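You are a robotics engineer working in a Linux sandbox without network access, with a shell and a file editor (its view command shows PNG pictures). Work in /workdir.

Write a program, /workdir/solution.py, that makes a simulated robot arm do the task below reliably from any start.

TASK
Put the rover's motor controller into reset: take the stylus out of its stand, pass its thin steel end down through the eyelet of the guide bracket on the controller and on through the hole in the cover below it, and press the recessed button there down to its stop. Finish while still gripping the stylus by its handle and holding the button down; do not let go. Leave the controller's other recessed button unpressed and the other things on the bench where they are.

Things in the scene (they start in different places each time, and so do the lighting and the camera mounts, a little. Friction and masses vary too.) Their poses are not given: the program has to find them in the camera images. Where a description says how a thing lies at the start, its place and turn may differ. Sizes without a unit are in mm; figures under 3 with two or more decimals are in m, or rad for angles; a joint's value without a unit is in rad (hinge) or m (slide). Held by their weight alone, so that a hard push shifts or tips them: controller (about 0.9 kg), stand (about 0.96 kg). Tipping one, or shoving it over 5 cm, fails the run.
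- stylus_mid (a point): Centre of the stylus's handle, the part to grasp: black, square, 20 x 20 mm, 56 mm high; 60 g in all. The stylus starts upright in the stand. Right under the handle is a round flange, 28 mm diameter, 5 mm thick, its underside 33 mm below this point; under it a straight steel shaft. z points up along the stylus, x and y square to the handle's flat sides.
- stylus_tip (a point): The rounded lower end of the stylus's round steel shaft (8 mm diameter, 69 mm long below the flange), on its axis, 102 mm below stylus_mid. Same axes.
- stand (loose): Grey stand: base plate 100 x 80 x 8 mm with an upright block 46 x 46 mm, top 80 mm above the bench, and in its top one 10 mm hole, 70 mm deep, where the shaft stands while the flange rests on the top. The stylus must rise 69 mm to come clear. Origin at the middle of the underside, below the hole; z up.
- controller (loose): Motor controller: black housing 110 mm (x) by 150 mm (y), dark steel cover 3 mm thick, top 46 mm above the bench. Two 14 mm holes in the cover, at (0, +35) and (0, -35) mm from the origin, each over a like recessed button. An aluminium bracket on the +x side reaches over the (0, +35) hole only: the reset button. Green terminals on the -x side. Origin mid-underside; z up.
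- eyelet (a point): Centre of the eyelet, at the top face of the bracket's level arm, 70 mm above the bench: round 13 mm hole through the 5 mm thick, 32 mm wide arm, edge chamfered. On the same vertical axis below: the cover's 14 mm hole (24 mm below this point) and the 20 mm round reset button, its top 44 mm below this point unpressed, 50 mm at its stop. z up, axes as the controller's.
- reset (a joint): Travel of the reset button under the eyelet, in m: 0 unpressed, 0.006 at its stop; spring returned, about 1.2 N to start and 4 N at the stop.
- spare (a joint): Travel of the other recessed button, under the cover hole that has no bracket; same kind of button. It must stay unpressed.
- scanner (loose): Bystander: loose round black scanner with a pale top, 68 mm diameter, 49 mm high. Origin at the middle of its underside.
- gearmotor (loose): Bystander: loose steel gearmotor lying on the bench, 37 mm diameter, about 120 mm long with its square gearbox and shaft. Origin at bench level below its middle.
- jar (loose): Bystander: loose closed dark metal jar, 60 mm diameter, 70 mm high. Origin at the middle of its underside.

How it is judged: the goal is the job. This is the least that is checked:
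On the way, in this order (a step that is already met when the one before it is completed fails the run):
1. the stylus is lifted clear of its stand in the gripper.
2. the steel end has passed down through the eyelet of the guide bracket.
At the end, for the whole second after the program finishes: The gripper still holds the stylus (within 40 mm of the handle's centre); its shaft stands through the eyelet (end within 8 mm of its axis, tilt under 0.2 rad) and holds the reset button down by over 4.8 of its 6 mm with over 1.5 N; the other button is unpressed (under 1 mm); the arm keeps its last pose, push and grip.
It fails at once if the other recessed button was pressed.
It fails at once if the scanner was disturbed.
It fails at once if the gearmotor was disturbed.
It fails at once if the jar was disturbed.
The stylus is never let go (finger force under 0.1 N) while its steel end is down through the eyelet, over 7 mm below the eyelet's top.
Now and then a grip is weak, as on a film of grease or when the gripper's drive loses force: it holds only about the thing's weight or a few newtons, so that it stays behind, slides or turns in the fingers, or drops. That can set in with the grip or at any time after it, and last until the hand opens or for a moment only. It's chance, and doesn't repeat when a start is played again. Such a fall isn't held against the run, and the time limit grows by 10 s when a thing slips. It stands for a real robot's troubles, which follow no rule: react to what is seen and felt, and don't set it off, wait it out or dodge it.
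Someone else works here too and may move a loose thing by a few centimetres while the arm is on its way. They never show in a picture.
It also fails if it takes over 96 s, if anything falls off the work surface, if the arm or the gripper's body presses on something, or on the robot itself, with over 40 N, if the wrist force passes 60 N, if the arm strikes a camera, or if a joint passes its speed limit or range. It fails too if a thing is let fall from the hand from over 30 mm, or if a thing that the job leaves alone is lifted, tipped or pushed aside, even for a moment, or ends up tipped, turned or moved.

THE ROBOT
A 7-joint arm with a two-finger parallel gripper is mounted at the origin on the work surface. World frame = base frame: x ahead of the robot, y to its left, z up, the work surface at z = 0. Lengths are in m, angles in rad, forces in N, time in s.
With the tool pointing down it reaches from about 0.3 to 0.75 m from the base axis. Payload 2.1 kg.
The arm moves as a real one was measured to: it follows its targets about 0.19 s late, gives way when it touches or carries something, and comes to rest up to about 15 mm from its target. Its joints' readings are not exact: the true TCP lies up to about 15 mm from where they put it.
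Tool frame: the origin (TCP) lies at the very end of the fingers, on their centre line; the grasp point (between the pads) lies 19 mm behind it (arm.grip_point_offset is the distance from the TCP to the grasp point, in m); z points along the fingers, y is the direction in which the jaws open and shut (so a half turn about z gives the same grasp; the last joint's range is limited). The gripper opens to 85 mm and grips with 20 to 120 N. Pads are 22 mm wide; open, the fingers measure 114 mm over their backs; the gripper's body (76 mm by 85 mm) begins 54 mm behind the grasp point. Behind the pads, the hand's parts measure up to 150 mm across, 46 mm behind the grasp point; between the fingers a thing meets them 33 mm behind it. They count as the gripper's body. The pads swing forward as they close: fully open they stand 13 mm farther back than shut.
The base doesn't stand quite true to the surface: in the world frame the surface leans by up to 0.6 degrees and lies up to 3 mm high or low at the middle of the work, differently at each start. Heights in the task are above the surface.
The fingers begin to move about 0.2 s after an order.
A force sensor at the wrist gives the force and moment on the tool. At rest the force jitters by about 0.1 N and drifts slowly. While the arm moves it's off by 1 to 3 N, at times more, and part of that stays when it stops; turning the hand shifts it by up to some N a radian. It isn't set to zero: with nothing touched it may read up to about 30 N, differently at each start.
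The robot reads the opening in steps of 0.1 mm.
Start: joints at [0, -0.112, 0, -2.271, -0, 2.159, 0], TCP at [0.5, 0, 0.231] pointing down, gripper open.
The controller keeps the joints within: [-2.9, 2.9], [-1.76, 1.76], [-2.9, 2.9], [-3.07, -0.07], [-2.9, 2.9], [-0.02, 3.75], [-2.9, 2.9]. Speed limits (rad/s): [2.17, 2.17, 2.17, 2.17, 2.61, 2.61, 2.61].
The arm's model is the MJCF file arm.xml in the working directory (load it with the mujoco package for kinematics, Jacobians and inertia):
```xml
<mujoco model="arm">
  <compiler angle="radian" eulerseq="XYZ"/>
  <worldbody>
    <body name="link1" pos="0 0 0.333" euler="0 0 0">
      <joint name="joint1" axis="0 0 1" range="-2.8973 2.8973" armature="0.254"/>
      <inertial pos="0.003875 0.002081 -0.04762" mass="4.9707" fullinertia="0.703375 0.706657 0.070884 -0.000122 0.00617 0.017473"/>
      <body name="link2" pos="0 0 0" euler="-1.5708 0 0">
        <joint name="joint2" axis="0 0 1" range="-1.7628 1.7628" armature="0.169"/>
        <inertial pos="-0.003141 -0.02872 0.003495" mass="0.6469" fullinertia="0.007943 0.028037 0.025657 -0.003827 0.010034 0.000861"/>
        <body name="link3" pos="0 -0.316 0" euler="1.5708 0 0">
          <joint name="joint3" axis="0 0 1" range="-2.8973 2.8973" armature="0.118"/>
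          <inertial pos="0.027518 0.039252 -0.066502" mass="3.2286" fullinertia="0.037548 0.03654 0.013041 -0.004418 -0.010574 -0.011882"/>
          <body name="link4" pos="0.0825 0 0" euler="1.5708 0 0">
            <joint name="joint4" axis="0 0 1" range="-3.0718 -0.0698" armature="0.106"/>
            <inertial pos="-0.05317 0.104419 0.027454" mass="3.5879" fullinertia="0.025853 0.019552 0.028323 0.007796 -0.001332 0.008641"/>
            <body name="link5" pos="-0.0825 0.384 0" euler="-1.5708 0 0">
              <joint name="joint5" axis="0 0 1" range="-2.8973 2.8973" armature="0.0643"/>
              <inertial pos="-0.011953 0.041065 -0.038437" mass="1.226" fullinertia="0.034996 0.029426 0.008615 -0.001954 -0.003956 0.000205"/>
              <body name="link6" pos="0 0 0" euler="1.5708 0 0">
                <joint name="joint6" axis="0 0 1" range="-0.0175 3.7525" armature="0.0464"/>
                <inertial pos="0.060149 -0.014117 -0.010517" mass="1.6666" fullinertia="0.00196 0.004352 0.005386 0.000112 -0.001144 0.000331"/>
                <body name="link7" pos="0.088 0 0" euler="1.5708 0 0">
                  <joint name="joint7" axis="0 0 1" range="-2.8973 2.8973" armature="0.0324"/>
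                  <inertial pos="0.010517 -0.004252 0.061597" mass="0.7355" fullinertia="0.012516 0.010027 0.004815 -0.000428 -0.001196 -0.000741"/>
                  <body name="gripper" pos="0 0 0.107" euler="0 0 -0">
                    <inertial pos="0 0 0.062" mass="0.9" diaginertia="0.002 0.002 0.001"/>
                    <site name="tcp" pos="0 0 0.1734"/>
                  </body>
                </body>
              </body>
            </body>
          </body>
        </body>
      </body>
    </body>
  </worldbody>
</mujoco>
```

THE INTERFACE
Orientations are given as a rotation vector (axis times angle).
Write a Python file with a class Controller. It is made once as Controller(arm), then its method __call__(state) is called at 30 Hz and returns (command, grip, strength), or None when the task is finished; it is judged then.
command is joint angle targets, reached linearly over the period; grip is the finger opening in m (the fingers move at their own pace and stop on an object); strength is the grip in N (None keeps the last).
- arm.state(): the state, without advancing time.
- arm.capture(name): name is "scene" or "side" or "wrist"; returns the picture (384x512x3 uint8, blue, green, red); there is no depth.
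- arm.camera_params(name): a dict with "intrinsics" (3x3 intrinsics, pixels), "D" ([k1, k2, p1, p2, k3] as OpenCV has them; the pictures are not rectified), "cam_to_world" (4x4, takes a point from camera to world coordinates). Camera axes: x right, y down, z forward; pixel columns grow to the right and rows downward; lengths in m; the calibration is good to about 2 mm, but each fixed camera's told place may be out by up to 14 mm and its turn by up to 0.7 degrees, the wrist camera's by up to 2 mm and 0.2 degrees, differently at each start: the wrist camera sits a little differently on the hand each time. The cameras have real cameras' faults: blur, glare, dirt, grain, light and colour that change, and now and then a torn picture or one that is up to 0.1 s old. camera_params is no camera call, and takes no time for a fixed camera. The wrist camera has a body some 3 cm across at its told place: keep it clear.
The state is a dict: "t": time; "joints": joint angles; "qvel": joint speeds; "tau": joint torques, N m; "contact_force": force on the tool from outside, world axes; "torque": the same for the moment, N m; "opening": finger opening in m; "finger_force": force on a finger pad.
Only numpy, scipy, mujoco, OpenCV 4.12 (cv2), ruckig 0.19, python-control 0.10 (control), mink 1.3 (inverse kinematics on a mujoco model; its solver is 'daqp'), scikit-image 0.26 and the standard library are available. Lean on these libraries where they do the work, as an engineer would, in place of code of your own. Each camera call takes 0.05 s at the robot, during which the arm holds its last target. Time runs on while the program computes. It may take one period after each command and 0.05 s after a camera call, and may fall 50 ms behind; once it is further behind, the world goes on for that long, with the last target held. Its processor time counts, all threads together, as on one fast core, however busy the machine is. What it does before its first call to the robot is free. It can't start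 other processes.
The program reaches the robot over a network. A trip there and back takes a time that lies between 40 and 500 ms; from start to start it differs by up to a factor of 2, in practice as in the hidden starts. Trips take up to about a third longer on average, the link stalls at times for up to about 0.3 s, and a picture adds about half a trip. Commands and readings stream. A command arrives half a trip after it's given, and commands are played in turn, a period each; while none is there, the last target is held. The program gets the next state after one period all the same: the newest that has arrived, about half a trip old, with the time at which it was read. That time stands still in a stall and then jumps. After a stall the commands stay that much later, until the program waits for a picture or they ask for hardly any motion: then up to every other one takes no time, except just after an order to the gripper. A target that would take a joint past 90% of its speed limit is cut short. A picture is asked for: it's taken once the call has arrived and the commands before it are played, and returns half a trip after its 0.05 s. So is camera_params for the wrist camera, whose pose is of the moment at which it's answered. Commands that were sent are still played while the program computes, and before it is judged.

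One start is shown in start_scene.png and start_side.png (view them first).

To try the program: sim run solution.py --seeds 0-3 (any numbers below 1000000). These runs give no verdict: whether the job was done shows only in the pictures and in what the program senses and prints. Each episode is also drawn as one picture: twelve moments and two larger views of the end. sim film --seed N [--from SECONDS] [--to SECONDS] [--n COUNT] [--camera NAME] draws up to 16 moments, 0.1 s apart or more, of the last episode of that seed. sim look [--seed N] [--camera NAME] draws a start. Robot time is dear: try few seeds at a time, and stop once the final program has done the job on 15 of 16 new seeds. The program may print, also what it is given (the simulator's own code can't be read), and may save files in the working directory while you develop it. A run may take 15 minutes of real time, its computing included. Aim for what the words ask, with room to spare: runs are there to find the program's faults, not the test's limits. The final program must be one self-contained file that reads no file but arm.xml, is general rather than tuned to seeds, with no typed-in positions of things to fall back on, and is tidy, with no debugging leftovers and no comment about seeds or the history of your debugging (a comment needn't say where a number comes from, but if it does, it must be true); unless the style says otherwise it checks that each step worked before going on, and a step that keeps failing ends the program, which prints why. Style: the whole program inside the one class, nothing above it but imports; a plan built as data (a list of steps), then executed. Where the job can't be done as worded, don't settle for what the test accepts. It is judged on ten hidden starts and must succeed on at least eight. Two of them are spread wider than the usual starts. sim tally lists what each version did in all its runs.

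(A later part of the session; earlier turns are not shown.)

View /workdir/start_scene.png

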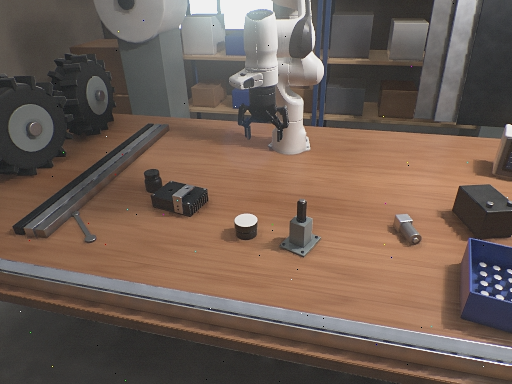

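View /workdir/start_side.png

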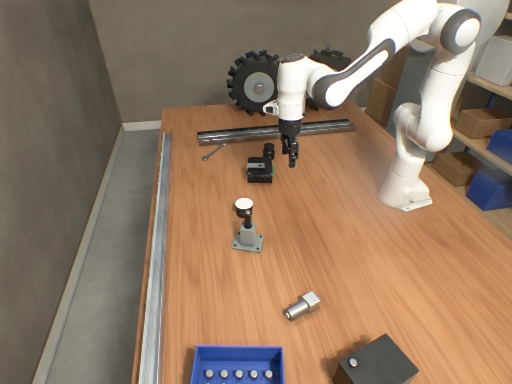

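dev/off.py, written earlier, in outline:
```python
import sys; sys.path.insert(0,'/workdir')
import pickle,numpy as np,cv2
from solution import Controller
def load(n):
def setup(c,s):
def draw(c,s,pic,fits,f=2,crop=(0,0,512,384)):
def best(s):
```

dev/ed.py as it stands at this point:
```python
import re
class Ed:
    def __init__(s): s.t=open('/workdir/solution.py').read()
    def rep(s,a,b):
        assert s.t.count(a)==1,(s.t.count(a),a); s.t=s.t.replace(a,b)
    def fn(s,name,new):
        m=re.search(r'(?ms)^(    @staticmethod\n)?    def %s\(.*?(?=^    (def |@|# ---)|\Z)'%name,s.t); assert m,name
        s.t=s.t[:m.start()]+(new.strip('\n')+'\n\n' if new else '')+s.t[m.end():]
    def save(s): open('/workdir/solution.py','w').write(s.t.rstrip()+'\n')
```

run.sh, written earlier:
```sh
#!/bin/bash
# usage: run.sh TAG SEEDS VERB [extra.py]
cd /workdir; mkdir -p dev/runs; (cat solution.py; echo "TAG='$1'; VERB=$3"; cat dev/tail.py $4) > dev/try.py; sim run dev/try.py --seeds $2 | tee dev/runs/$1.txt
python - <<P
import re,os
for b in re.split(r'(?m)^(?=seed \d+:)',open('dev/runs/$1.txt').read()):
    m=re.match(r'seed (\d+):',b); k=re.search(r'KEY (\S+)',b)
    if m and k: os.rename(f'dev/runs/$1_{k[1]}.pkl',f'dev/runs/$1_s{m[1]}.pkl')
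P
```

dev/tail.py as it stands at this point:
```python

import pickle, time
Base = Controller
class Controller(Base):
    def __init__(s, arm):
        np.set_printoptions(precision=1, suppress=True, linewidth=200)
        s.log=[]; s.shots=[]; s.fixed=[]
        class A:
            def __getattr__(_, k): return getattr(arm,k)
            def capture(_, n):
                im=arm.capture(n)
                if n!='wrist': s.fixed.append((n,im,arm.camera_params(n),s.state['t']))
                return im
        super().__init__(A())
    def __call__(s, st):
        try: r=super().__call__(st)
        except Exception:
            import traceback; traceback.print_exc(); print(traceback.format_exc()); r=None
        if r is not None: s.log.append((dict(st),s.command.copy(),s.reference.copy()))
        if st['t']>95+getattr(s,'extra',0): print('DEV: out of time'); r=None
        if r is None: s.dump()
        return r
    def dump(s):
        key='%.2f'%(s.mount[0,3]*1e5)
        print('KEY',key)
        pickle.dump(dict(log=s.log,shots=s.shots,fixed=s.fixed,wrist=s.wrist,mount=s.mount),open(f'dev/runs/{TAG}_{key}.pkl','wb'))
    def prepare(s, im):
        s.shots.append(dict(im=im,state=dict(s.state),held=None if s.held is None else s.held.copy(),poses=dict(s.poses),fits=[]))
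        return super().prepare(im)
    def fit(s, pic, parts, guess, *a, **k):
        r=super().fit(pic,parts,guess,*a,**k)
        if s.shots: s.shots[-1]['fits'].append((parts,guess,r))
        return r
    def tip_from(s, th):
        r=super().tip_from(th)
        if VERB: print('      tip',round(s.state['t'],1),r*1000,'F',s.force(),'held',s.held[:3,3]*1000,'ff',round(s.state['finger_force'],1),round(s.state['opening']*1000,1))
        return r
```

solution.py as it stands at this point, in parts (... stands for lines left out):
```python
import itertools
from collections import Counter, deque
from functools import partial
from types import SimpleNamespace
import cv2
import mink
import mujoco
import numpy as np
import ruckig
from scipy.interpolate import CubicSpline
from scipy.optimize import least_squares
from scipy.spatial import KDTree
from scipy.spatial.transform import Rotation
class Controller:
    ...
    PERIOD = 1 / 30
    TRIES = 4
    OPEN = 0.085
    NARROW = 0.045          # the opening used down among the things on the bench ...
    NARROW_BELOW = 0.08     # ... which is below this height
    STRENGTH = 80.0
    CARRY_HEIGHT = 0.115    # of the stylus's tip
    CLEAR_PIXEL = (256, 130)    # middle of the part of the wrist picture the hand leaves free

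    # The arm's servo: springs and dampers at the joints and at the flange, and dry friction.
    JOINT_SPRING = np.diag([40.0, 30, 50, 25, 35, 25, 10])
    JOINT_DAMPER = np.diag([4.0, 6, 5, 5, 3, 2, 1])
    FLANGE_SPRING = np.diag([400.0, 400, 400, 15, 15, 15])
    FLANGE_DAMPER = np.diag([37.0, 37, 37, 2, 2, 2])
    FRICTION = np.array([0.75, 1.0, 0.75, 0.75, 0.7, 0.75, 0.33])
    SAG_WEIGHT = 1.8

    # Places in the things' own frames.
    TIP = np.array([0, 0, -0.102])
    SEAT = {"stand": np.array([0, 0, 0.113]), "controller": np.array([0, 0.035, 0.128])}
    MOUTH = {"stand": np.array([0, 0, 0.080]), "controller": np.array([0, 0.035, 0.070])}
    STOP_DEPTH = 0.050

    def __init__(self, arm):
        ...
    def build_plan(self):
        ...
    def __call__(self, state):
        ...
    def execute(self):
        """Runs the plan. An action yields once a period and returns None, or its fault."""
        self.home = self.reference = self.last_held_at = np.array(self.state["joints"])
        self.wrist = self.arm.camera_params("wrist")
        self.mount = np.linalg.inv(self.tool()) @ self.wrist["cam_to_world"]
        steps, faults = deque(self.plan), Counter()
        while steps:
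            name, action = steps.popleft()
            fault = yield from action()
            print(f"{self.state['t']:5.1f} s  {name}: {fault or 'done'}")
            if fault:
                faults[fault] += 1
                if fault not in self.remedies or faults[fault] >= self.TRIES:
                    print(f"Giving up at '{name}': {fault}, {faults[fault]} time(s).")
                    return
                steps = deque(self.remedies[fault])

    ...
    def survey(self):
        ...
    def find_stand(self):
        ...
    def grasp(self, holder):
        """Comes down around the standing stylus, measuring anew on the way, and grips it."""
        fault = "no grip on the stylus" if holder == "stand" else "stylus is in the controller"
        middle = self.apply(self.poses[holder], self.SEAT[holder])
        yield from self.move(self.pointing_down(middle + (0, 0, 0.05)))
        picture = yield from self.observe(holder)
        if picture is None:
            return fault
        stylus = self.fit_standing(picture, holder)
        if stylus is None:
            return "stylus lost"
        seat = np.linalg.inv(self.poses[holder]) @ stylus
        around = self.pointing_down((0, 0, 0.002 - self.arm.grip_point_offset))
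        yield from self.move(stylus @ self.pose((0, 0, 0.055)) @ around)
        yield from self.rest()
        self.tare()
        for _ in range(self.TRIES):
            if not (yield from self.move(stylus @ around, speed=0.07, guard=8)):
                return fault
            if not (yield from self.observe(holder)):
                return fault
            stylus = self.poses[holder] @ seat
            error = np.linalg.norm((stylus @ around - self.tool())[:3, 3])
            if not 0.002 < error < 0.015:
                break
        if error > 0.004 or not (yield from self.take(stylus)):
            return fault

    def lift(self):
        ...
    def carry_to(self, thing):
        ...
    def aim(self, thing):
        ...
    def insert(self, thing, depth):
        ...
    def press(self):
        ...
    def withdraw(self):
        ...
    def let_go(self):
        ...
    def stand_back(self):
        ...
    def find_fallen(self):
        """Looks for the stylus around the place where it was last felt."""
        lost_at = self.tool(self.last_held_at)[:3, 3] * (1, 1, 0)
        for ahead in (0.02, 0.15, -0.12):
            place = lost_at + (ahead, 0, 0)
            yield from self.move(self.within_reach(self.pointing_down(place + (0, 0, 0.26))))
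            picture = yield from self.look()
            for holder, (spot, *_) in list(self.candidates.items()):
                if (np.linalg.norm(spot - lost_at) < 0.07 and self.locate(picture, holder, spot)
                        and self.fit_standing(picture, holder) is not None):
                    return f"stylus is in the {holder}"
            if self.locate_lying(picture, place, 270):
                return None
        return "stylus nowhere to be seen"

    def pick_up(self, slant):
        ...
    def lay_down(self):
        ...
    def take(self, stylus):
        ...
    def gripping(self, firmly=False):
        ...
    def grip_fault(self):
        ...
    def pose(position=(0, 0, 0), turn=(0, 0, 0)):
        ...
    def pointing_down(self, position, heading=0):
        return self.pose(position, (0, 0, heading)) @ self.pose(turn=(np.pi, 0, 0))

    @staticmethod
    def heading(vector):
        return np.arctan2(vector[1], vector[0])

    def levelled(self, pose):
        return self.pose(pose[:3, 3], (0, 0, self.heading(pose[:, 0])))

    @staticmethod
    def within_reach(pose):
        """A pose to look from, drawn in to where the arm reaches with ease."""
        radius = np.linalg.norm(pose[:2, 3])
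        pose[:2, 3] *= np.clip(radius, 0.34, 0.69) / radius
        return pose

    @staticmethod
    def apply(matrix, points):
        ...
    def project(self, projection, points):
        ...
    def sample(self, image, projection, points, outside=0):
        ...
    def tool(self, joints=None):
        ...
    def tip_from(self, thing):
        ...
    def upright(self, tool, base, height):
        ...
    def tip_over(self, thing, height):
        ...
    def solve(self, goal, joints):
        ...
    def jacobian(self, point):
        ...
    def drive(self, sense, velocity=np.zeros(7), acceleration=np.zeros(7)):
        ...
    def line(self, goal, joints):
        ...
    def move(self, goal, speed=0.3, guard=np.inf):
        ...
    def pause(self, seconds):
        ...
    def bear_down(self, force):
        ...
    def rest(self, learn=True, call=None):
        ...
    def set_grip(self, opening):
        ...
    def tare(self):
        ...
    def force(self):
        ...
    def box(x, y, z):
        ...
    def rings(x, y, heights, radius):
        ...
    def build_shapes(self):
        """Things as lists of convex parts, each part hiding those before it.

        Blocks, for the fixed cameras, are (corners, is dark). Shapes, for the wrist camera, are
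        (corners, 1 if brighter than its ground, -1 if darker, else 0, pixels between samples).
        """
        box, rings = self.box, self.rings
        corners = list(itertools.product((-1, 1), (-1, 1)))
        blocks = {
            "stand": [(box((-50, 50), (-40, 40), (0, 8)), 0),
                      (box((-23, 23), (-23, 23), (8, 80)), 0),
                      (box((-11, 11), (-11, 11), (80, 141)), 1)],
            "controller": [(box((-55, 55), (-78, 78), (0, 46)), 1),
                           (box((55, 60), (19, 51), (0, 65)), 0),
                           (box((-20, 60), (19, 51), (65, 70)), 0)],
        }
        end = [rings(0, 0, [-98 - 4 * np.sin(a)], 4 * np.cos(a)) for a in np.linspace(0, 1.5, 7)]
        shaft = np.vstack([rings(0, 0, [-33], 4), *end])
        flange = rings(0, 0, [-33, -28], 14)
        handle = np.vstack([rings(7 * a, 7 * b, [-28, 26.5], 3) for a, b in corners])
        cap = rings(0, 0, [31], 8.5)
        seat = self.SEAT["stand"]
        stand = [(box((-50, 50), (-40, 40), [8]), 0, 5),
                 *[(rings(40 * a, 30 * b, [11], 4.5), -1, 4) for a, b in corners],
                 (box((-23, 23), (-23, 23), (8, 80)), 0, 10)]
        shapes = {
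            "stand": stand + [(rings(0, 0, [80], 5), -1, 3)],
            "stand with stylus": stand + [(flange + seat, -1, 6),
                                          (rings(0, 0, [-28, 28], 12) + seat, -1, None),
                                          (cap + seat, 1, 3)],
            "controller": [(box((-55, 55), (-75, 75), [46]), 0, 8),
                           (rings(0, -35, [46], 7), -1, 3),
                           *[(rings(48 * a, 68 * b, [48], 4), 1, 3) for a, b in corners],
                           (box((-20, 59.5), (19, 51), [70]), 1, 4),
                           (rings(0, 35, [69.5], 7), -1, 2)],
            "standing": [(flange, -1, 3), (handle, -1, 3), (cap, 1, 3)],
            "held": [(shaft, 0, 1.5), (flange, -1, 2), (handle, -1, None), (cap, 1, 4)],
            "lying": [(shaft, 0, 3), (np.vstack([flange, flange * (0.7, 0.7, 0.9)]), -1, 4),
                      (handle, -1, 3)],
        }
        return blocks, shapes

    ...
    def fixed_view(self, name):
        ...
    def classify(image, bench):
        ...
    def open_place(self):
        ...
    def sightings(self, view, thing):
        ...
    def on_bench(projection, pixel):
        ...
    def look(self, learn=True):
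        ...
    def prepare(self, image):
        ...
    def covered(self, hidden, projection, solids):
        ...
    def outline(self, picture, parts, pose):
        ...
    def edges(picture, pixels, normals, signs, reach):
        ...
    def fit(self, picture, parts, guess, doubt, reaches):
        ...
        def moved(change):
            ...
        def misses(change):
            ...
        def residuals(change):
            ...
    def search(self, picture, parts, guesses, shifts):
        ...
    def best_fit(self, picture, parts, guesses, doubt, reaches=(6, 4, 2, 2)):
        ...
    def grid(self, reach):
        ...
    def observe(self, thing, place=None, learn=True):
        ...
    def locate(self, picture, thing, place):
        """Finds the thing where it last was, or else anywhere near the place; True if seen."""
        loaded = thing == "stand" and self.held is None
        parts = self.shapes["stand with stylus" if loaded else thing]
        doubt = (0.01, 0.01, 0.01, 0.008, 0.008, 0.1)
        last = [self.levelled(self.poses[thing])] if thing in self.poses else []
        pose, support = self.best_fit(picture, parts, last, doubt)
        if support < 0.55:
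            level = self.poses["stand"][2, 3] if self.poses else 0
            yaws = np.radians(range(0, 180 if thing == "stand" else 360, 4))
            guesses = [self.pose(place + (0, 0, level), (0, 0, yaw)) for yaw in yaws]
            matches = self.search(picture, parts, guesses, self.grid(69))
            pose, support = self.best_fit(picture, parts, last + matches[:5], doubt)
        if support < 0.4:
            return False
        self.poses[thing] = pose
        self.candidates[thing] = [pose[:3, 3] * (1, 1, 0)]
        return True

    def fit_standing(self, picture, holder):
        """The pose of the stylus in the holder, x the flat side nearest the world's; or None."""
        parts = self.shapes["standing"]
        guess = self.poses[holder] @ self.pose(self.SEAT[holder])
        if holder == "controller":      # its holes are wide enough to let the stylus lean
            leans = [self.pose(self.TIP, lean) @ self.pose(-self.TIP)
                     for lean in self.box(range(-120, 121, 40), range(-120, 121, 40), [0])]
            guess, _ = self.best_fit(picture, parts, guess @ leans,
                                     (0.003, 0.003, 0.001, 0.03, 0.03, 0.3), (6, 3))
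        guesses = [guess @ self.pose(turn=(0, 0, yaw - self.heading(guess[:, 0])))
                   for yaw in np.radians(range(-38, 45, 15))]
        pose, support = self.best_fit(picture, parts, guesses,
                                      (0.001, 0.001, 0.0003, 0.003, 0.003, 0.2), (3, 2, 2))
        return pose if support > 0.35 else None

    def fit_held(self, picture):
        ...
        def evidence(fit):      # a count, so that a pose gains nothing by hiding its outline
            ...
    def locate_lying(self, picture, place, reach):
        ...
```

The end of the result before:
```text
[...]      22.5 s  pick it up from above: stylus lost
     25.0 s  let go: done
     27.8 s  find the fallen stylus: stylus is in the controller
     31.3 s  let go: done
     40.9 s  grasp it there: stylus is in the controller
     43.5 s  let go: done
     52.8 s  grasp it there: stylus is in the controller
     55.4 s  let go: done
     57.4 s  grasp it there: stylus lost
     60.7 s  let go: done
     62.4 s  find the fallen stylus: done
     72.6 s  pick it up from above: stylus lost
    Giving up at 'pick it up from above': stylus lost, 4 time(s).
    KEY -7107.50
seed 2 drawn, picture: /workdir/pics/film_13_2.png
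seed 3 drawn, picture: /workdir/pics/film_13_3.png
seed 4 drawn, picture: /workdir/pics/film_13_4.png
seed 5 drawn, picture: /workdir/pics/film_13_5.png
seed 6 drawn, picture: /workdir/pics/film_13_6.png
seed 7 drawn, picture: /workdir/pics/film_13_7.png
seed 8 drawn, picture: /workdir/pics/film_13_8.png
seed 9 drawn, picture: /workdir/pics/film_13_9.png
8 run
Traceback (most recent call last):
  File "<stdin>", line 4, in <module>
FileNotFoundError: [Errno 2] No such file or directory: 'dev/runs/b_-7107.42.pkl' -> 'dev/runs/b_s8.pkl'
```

```bash
cd /workdir; mv dev/runs/b_s2.pkl dev/runs/b_s8.pkl; mv dev/runs/b_-7107.50.pkl dev/runs/b_s9.pkl; sed -i "s/key='%.2f'%(s.mount\[0,3\]\*1e5)/key='%.6f'%s.log[0][0]['contact_force'][0]/" dev/tail.py
cat > dev/pick.py <<'E'
from off import *
tiles=[]
for a in sys.argv[1:]:
    n,idx=a.split(':'); r,c=load(n)
    for i in map(int,idx.split(',')):
        s=r['shots'][i]; pic=setup(c,s); b=best(s); tiles.append(draw(c,s,pic,[x[:2] for x in b],1.6,(110,30,310,320)))
        print(n,i,round(s['state']['t'],1),round(s['state']['opening']*1000,1),round(s['state']['finger_force']),[(len(p),str((T if len(p)>5 else np.linalg.inv(c.tool())@T)[:3,3]*1000),round(float(q),2)) for p,T,q in b], None if s['held'] is None else s['held'][:3,3]*1000)
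sheet(tiles,4)
E
python dev/pick.py b_s9:1,2,3,5 b_s3:1,2,3,5 b_s6:1,2,3,4
python - <<'E'
import sys; sys.path.insert(0,'dev')
from off import *
r,c=load('b_s3')
print([(round(s['t'],1),round(s['opening']*1000,1),round(s['finger_force'])) for s,_,_ in r['log'] if 13<s['t']<15.5][::3])
E
```

View /workdir/dev/v.png

```text
b_s9 1 6.9 85.0 0 [(9, '[ 604.81 -241.44    6.5 ]', 0.64), (3, '[ 0.73  1.76 49.85]', 0.33)] None
b_s9 2 11.9 85.0 0 [(3, '[-102.42 -109.78  192.88]', 0.48)] None
b_s9 3 16.2 85.0 0 [(3, '[ -6.39 -12.42 189.37]', 0.5)] None
b_s9 5 27.8 85.0 0 [(8, '[490.19 126.63   8.34]', 0.88), (3, '[ 36.14  -5.48 121.44]', 0.39)] None
b_s3 1 8.0 85.0 0 [(9, '[ 396.92 -189.7    -0.32]', 0.6), (3, '[-1.03 -0.88 48.61]', 0.37)] None
b_s3 2 11.9 85.0 0 [(9, '[ 395.62 -187.83    0.34]', 0.57)] None
b_s3 3 13.5 85.0 0 [(9, '[ 395.91 -187.4     0.16]', 0.56)] None
b_s3 5 21.6 85.0 0 [(9, '[ 397.   -189.73    0.13]', 0.59), (3, '[-0.99 -0.97 48.31]', 0.37)] None
b_s6 1 7.7 85.0 0 [(9, '[581.52 237.02  10.23]', 0.69), (3, '[-1.61 -0.96 48.71]', 0.5)] None
b_s6 2 12.1 85.0 0 [(9, '[579.44 237.86  10.19]', 0.62)] None
b_s6 3 16.0 19.9 9 [(4, '[ -1.04  -1.21 -16.16]', 0.77), (7, '[582.43 236.54  10.41]', 0.82)] [ -1.63   0.   -16.39]
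b_s6 4 19.9 19.9 9 [(3, '[ -1.37  -1.28 -15.28]', 0.82), (7, '[579.68 237.61   9.33]', 0.79)] [ -1.04  -1.21 -16.16]
[(13.4, 85.0, 0), (13.5, 85.0, 0), (13.6, 85.0, 0), (13.7, 85.0, 0), (13.8, 85.0, 0), (13.9, 85.0, 0), (14.0, 85.0, 0), (14.6, 22.7, 64), (14.7, 22.1, 78), (14.8, 22.1, 78), (14.9, 22.1, 78), (15.0, 22.1, 78), (15.1, 22.1, 78), (15.2, 22.1, 78)]
```

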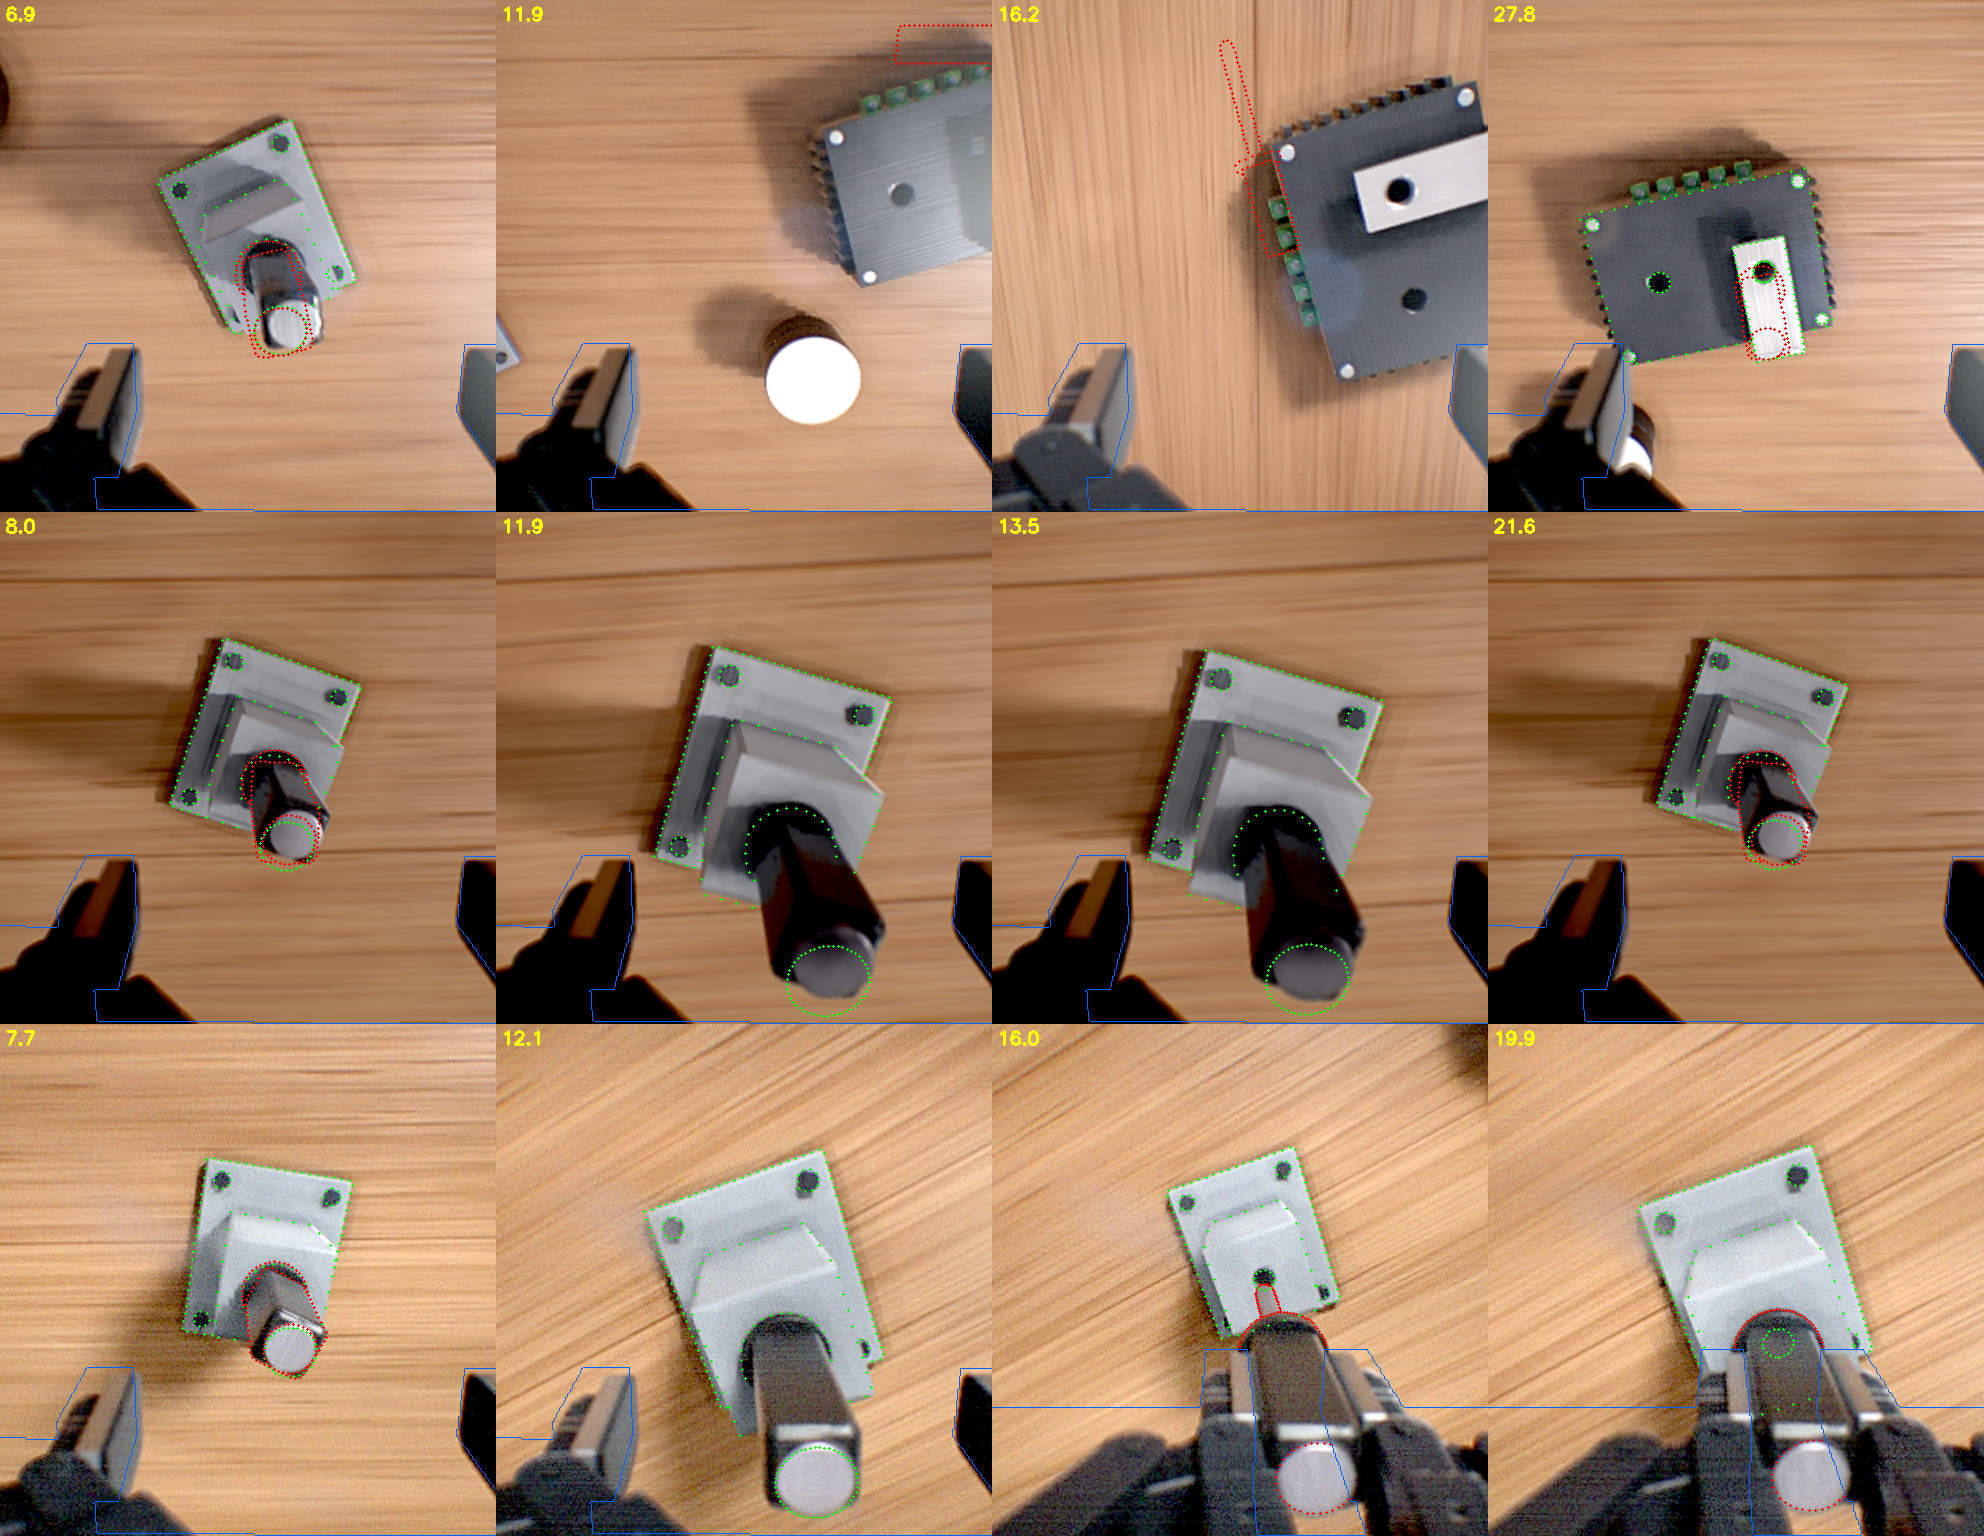

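```bash
cd /workdir; cat > dev/c.py <<'E'
from off import *
import time
data=[]
for n in 'a_s0 a_s1 b_s3 b_s4 b_s5 b_s6 b_s7 b_s8 b_s9'.split():
    r,c=load(n)
    for i,s in enumerate(r['shots'][:3]):
        g=[T for p,T,q in best(s) if len(p)==9]
        if g: data.append((n,i,c,s,g[0]))
def run(z,rad,multi,reaches,sig,show=False):
    Q=[];tiles=[]
    for n,i,c,s,g in data:
        pic=setup(c,s); parts=c.shapes['stand with stylus'][:-1]+[(c.rings(0,0,[z],rad),1,3)]
        G=[c.levelled(g)@c.pose(turn=t) for t in ([(0,0,0)]+(list(c.box((-18,18),(-18,18),[0])) if multi else []))]
        T,q=c.best_fit(pic,parts,G,(.01,.01,.01,sig,sig,.1),reaches); Q.append(q)
        if show:
            o=''
            if i==1:
                guess=T@c.pose(c.SEAT['stand']); P=c.shapes['standing'][:-1]+[(c.rings(0,0,[z-113],rad),1,3)]
                f=[c.fit(pic,P,guess@c.pose(turn=(0,0,y-c.heading(guess[:,0]))),(.001,.001,.0003,.003,.003,.2),(3,2,2)) for y in np.radians(range(-38,45,15))]
                o=' '.join(f'{np.degrees(c.heading(a[:,0])):.0f}:{b:.2f}' for a,b in f); tiles.append(draw(c,s,pic,[(P,max(f,key=lambda x:x[1])[0])],4,(235,160,100,110)))
            print(n,i,c.apply(T,c.SEAT['stand'])*1000,T[:2,2]*57.3,round(q,2),o)
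    if show: sheet(tiles,5)
    print(z,rad,multi,reaches,sig,np.mean(Q).round(3),np.min(Q).round(2))
for a in ((0,(6,4,2,2),.008),(0,(6,4,2,2),.02),(0,(10,7,4,2,2),.02),(1,(6,4,2,2),.015)): run(144,8.5,*a)
for z in (142,143,144,145):
    for rad in (8,8.5): run(z,rad,1,(6,4,2,2),.015)
run(144,8.2,1,(6,4,2,2),.015,True)
E
python dev/c.py
```

View /workdir/dev/v.png

```text
144 8.5 0 (6, 4, 2, 2) 0.008 0.706 0.49
144 8.5 0 (6, 4, 2, 2) 0.02 0.758 0.5
144 8.5 0 (10, 7, 4, 2, 2) 0.02 0.762 0.52
144 8.5 1 (6, 4, 2, 2) 0.015 0.773 0.56
142 8 1 (6, 4, 2, 2) 0.015 0.768 0.55
142 8.5 1 (6, 4, 2, 2) 0.015 0.788 0.55
143 8 1 (6, 4, 2, 2) 0.015 0.769 0.56
143 8.5 1 (6, 4, 2, 2) 0.015 0.784 0.56
144 8 1 (6, 4, 2, 2) 0.015 0.767 0.56
144 8.5 1 (6, 4, 2, 2) 0.015 0.773 0.56
145 8 1 (6, 4, 2, 2) 0.015 0.76 0.55
145 8.5 1 (6, 4, 2, 2) 0.015 0.758 0.57
a_s0 0 [616.94 286.25 122.4 ] [-1.96 -0.18] 0.86 
a_s0 1 [614.45 286.46 122.3 ] [-1.94 -0.13] 0.82 -34:0.48 -15:0.53 -5:0.55 3:0.53 25:0.65 27:0.67
a_s0 2 [611.44 288.17 124.04] [-2.08 -0.14] 0.71 
a_s1 0 [470.48 -60.24 116.14] [-1.47  0.82] 0.77 
a_s1 1 [468.19 -58.44 117.81] [-1.47  0.94] 0.74 -25:0.49 -11:0.59 -11:0.60 -10:0.61 30:0.43 31:0.44
a_s1 2 [465.92 -57.05 119.3 ] [-1.35  0.86] 0.71 
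b_s3 0 [ 395.03 -189.41  112.  ] [-2.16  1.04] 0.85 
b_s3 1 [ 393.65 -187.2   112.03] [-1.91  1.27] 0.81 -26:0.61 -22:0.63 -21:0.63 6:0.51 9:0.52 55:0.55
b_s3 2 [ 392.99 -185.17  112.36] [-1.63  1.37] 0.64 
b_s4 0 [524.14 126.68 117.71] [-1.49  0.43] 0.85 
b_s4 1 [522.44 125.87 118.4 ] [-1.5   0.47] 0.79 -23:0.64 -21:0.67 -20:0.67 -8:0.50 19:0.44 55:0.55
b_s4 2 [520.31 126.95 119.63] [-1.38  0.33] 0.68 
b_s5 0 [ 620.87 -309.92  114.15] [-1.37  1.03] 0.79 
b_s5 1 [ 619.31 -307.67  113.11] [-1.27  1.09] 0.74 -29:0.55 -28:0.56 -27:0.54 2:0.40 12:0.35 58:0.52
b_s5 2 [ 619.93 -306.97  118.03] [-0.27 -0.15] 0.57 
b_s6 0 [581.01 236.54 122.71] [-1.63 -0.01] 0.88 
b_s6 1 [578.44 237.06 123.19] [-1.72  0.  ] 0.83 -27:0.60 -26:0.60 -12:0.53 -0:0.52 26:0.55 53:0.53
b_s6 2 [577.16 237.61 123.11] [-1.27 -0.08] 0.75 
b_s7 0 [ 589.16 -177.4   117.76] [-2.    0.76] 0.89 
b_s7 1 [ 587.29 -175.83  117.36] [-1.79  0.97] 0.84 -45:0.58 -20:0.55 9:0.70 10:0.71 13:0.70 41:0.60
b_s7 2 [ 585.93 -173.58  118.99] [-1.71  0.96] 0.71 
b_s8 0 [612.9  180.19 117.04] [-1.8   0.27] 0.83 
b_s8 1 [610.41 181.   118.8 ] [-1.88  0.27] 0.82 -24:0.57 -18:0.65 -18:0.65 1:0.52 9:0.48 54:0.53
b_s8 2 [608.34 181.48 118.  ] [-1.5   0.18] 0.73 
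b_s9 0 [ 605.39 -239.56  119.76] [-1.05  1.55] 0.88 
b_s9 1 [ 603.49 -237.96  119.27] [-0.75  1.81] 0.83 -39:0.54 -17:0.48 6:0.62 8:0.65 10:0.62 47:0.57
144 8.2 1 (6, 4, 2, 2) 0.015 0.781 0.57
```

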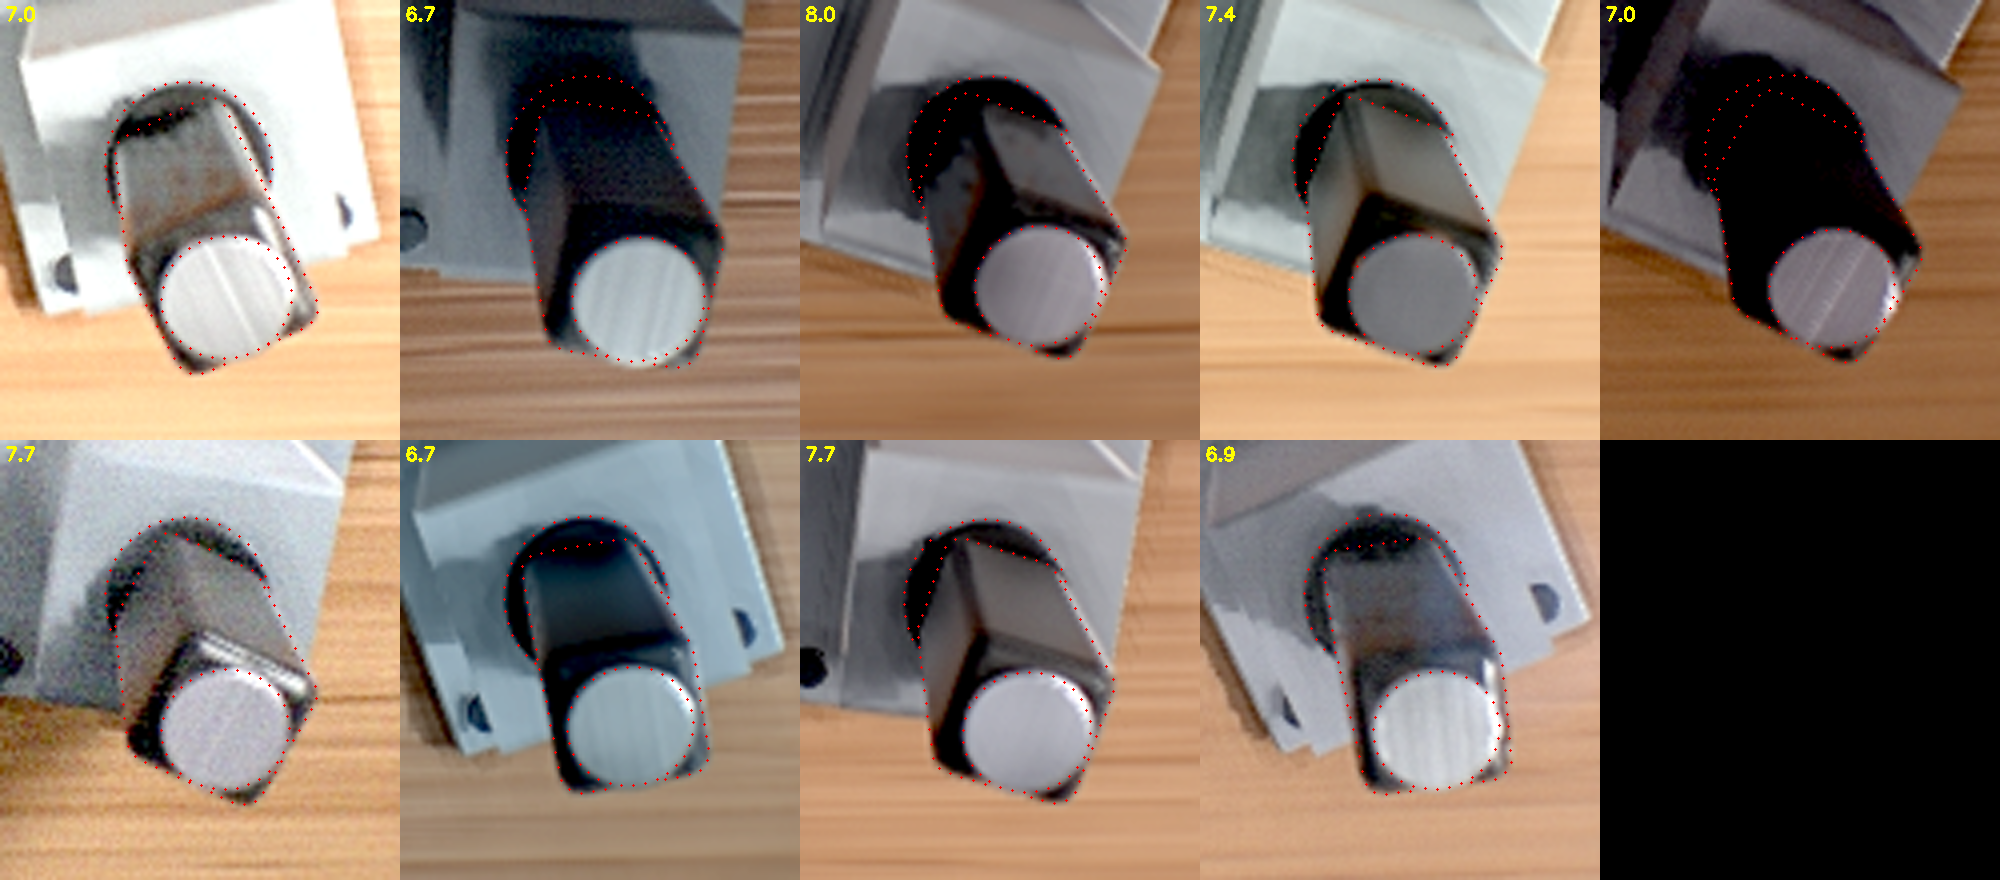

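```bash
cd /workdir/dev; python - <<'E'
from ed import Ed
e=Ed()
e.rep("rings(0, 0, [31], 8.5)","rings(0, 0, [30], 8.5)")
e.fn('levelled','''
    def levelled(self, pose):
        """The pose standing flat on the bench, as the drooping hand sees it."""
        outward = pose[:2, 3] / np.linalg.norm(pose[:2, 3])
        flat = self.pose(pose[:3, 3], (self.DROOP * outward[1], -self.DROOP * outward[0], 0))
        return flat @ self.pose(turn=(0, 0, self.heading(pose[:, 0])))
''')
e.rep("    SAG_WEIGHT = 1.8\n","    SAG_WEIGHT = 1.8        # N at the wrist camera that the servo does not carry\n    DROOP = 0.022           # rad by which the hand hangs lower than the joints read\n")
e.rep('''        doubt = (0.01, 0.01, 0.01, 0.008, 0.008, 0.1)
''','''        doubt = (0.01, 0.01, 0.01, 0.01, 0.01, 0.1)
''')
e.rep("guesses = [self.pose(place + (0, 0, level), (0, 0, yaw)) for yaw in yaws]","guesses = [self.levelled(self.pose(place + (0, 0, level), (0, 0, a))) for a in yaws]")
e.rep('''        if support < 0.4:
            return False
        self.poses[thing] = pose''','''        if loaded and support > 0.3:    # so tall that a small lean puts its top out of a fit's reach
            leans = [self.pose(turn=lean) for lean in self.box((-16, 0, 16), (-16, 0, 16), [0])]
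            pose, support = self.best_fit(picture, parts, self.levelled(pose) @ leans, doubt)
        if support < 0.4:
            return False
        self.poses[thing] = pose''')
e.rep('''        if stylus is None:
            return "stylus lost"
''','''        if self.last_held_at is not None and not self.cap_shows(picture, stylus):
            return "stylus lost"
''')
e.rep("self.home = self.reference = self.last_held_at = ","self.home = self.reference = ")
e.rep("self.fit_standing(picture, holder) is not None):","self.cap_shows(picture, self.fit_standing(picture, holder))):")
e.rep("nearest the world's; or None.","nearest the world's.")
e.rep('''        pose, support = self.best_fit(picture, parts, guesses,
                                      (0.001, 0.001, 0.0003, 0.003, 0.003, 0.2), (3, 2, 2))
        return pose if support > 0.35 else None
''','''        doubt = (0.001, 0.001, 0.0003, 0.003, 0.003, 0.2)
        return self.best_fit(picture, parts, guesses, doubt, (3, 2, 2))[0]

    def steps_across(self, picture, parts, pose):
        """For each outline sample, the tone just inside less the tone just outside."""
        points, normals, _ = self.outline(picture, parts, pose)
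        if len(points) < 8:
            return np.zeros((1, 3))
        pixels = self.project(picture.projection @ pose, points)
        at = np.float32([pixels - 2 * normals, pixels + 2 * normals])
        inside, outside = cv2.remap(picture.tone, at, None, cv2.INTER_LINEAR)
        return inside - outside

    def cap_shows(self, picture, stylus):
        """Whether the handle's bright cap is where this pose of the stylus puts it."""
        steps = self.steps_across(picture, self.shapes["standing"][-1:], stylus)
        return np.median(steps[:, 0]) > 1
''')
e.save()
E
cat > drop.py <<'E'

Logged=Controller
class Controller(Logged):
    cnt=None
    def carry_to(s,thing):
        if s.cnt is None and WHEN=='carry': s.cnt=-int(12+abs(s.log[0][0]['contact_force'][0])*100%22); s.extra=10
        return (yield from super().carry_to(thing))
    def insert(s,thing,depth):
        if s.cnt is None and WHEN=='aim' and thing=='controller':
            s.cnt=0; yield from s.pause(.5)
        return (yield from super().insert(thing,depth))
    def __call__(s,st):
        r=super().__call__(st)
        if s.cnt is not None and r is not None:
            s.cnt+=1
            if 0<s.cnt<12: r=(r[0],.028,r[2])
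        return r
E
(echo "WHEN='carry'"; cat drop.py) > drop_carry.py; (echo "WHEN='aim'"; cat drop.py) > drop_aim.py
cd ..; dev/run.sh d 9,10 0 dev/drop_carry.py
```

```text
seed 9: ran (69.18 s, 7.63 s of it while the program computed)
  peaks (forces smoothed over 0.04 s; joint_speed as a share of its limit): {'wrist_N': 24.91, 'joint_speed': 0.46}; upsets: ['controller was moved 22 mm at 29.0 s']
  printed:
      0.2 s  survey the bench: done
      4.8 s  find the stand: done
     14.1 s  grasp the stylus: done
     16.6 s  lift the stylus: done
     19.8 s  find the controller: stylus lost
     22.4 s  let go: done
     24.7 s  find the fallen stylus: done
     37.5 s  pick it up from above: done
     41.8 s  lay it in the open: done
     44.2 s  let go: done
     53.6 s  pick it up at a slant: done
     56.9 s  find the controller: done
     61.8 s  aim at the eyelet: done
     64.3 s  pass eyelet and cover: done
     67.5 s  press the button: done
    KEY -9.005342
seed 10: ran (63.45 s, 9.11 s of it while the program computed)
  peaks (forces smoothed over 0.04 s; joint_speed as a share of its limit): {'wrist_N': 25.11, 'joint_speed': 0.46}
  printed:
      0.2 s  survey the bench: done
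      4.8 s  find the stand: done
     14.3 s  grasp the stylus: done
     16.8 s  lift the stylus: done
     19.7 s  find the controller: stylus lost
     22.3 s  let go: done
     24.1 s  find the fallen stylus: done
     34.6 s  pick it up from above: stylus lost
     37.1 s  let go: done
     39.5 s  find the fallen stylus: done
     48.4 s  pick it up from above: stylus lost
     51.0 s  let go: done
     53.4 s  find the fallen stylus: done
     61.8 s  pick it up from above: stylus lost
    Giving up at 'pick it up from above': stylus lost, 4 time(s).
    KEY 5.700579
seed 9 drawn, picture: /workdir/pics/film_15_9.png
seed 10 drawn, picture: /workdir/pics/film_15_10.png
2 run
```

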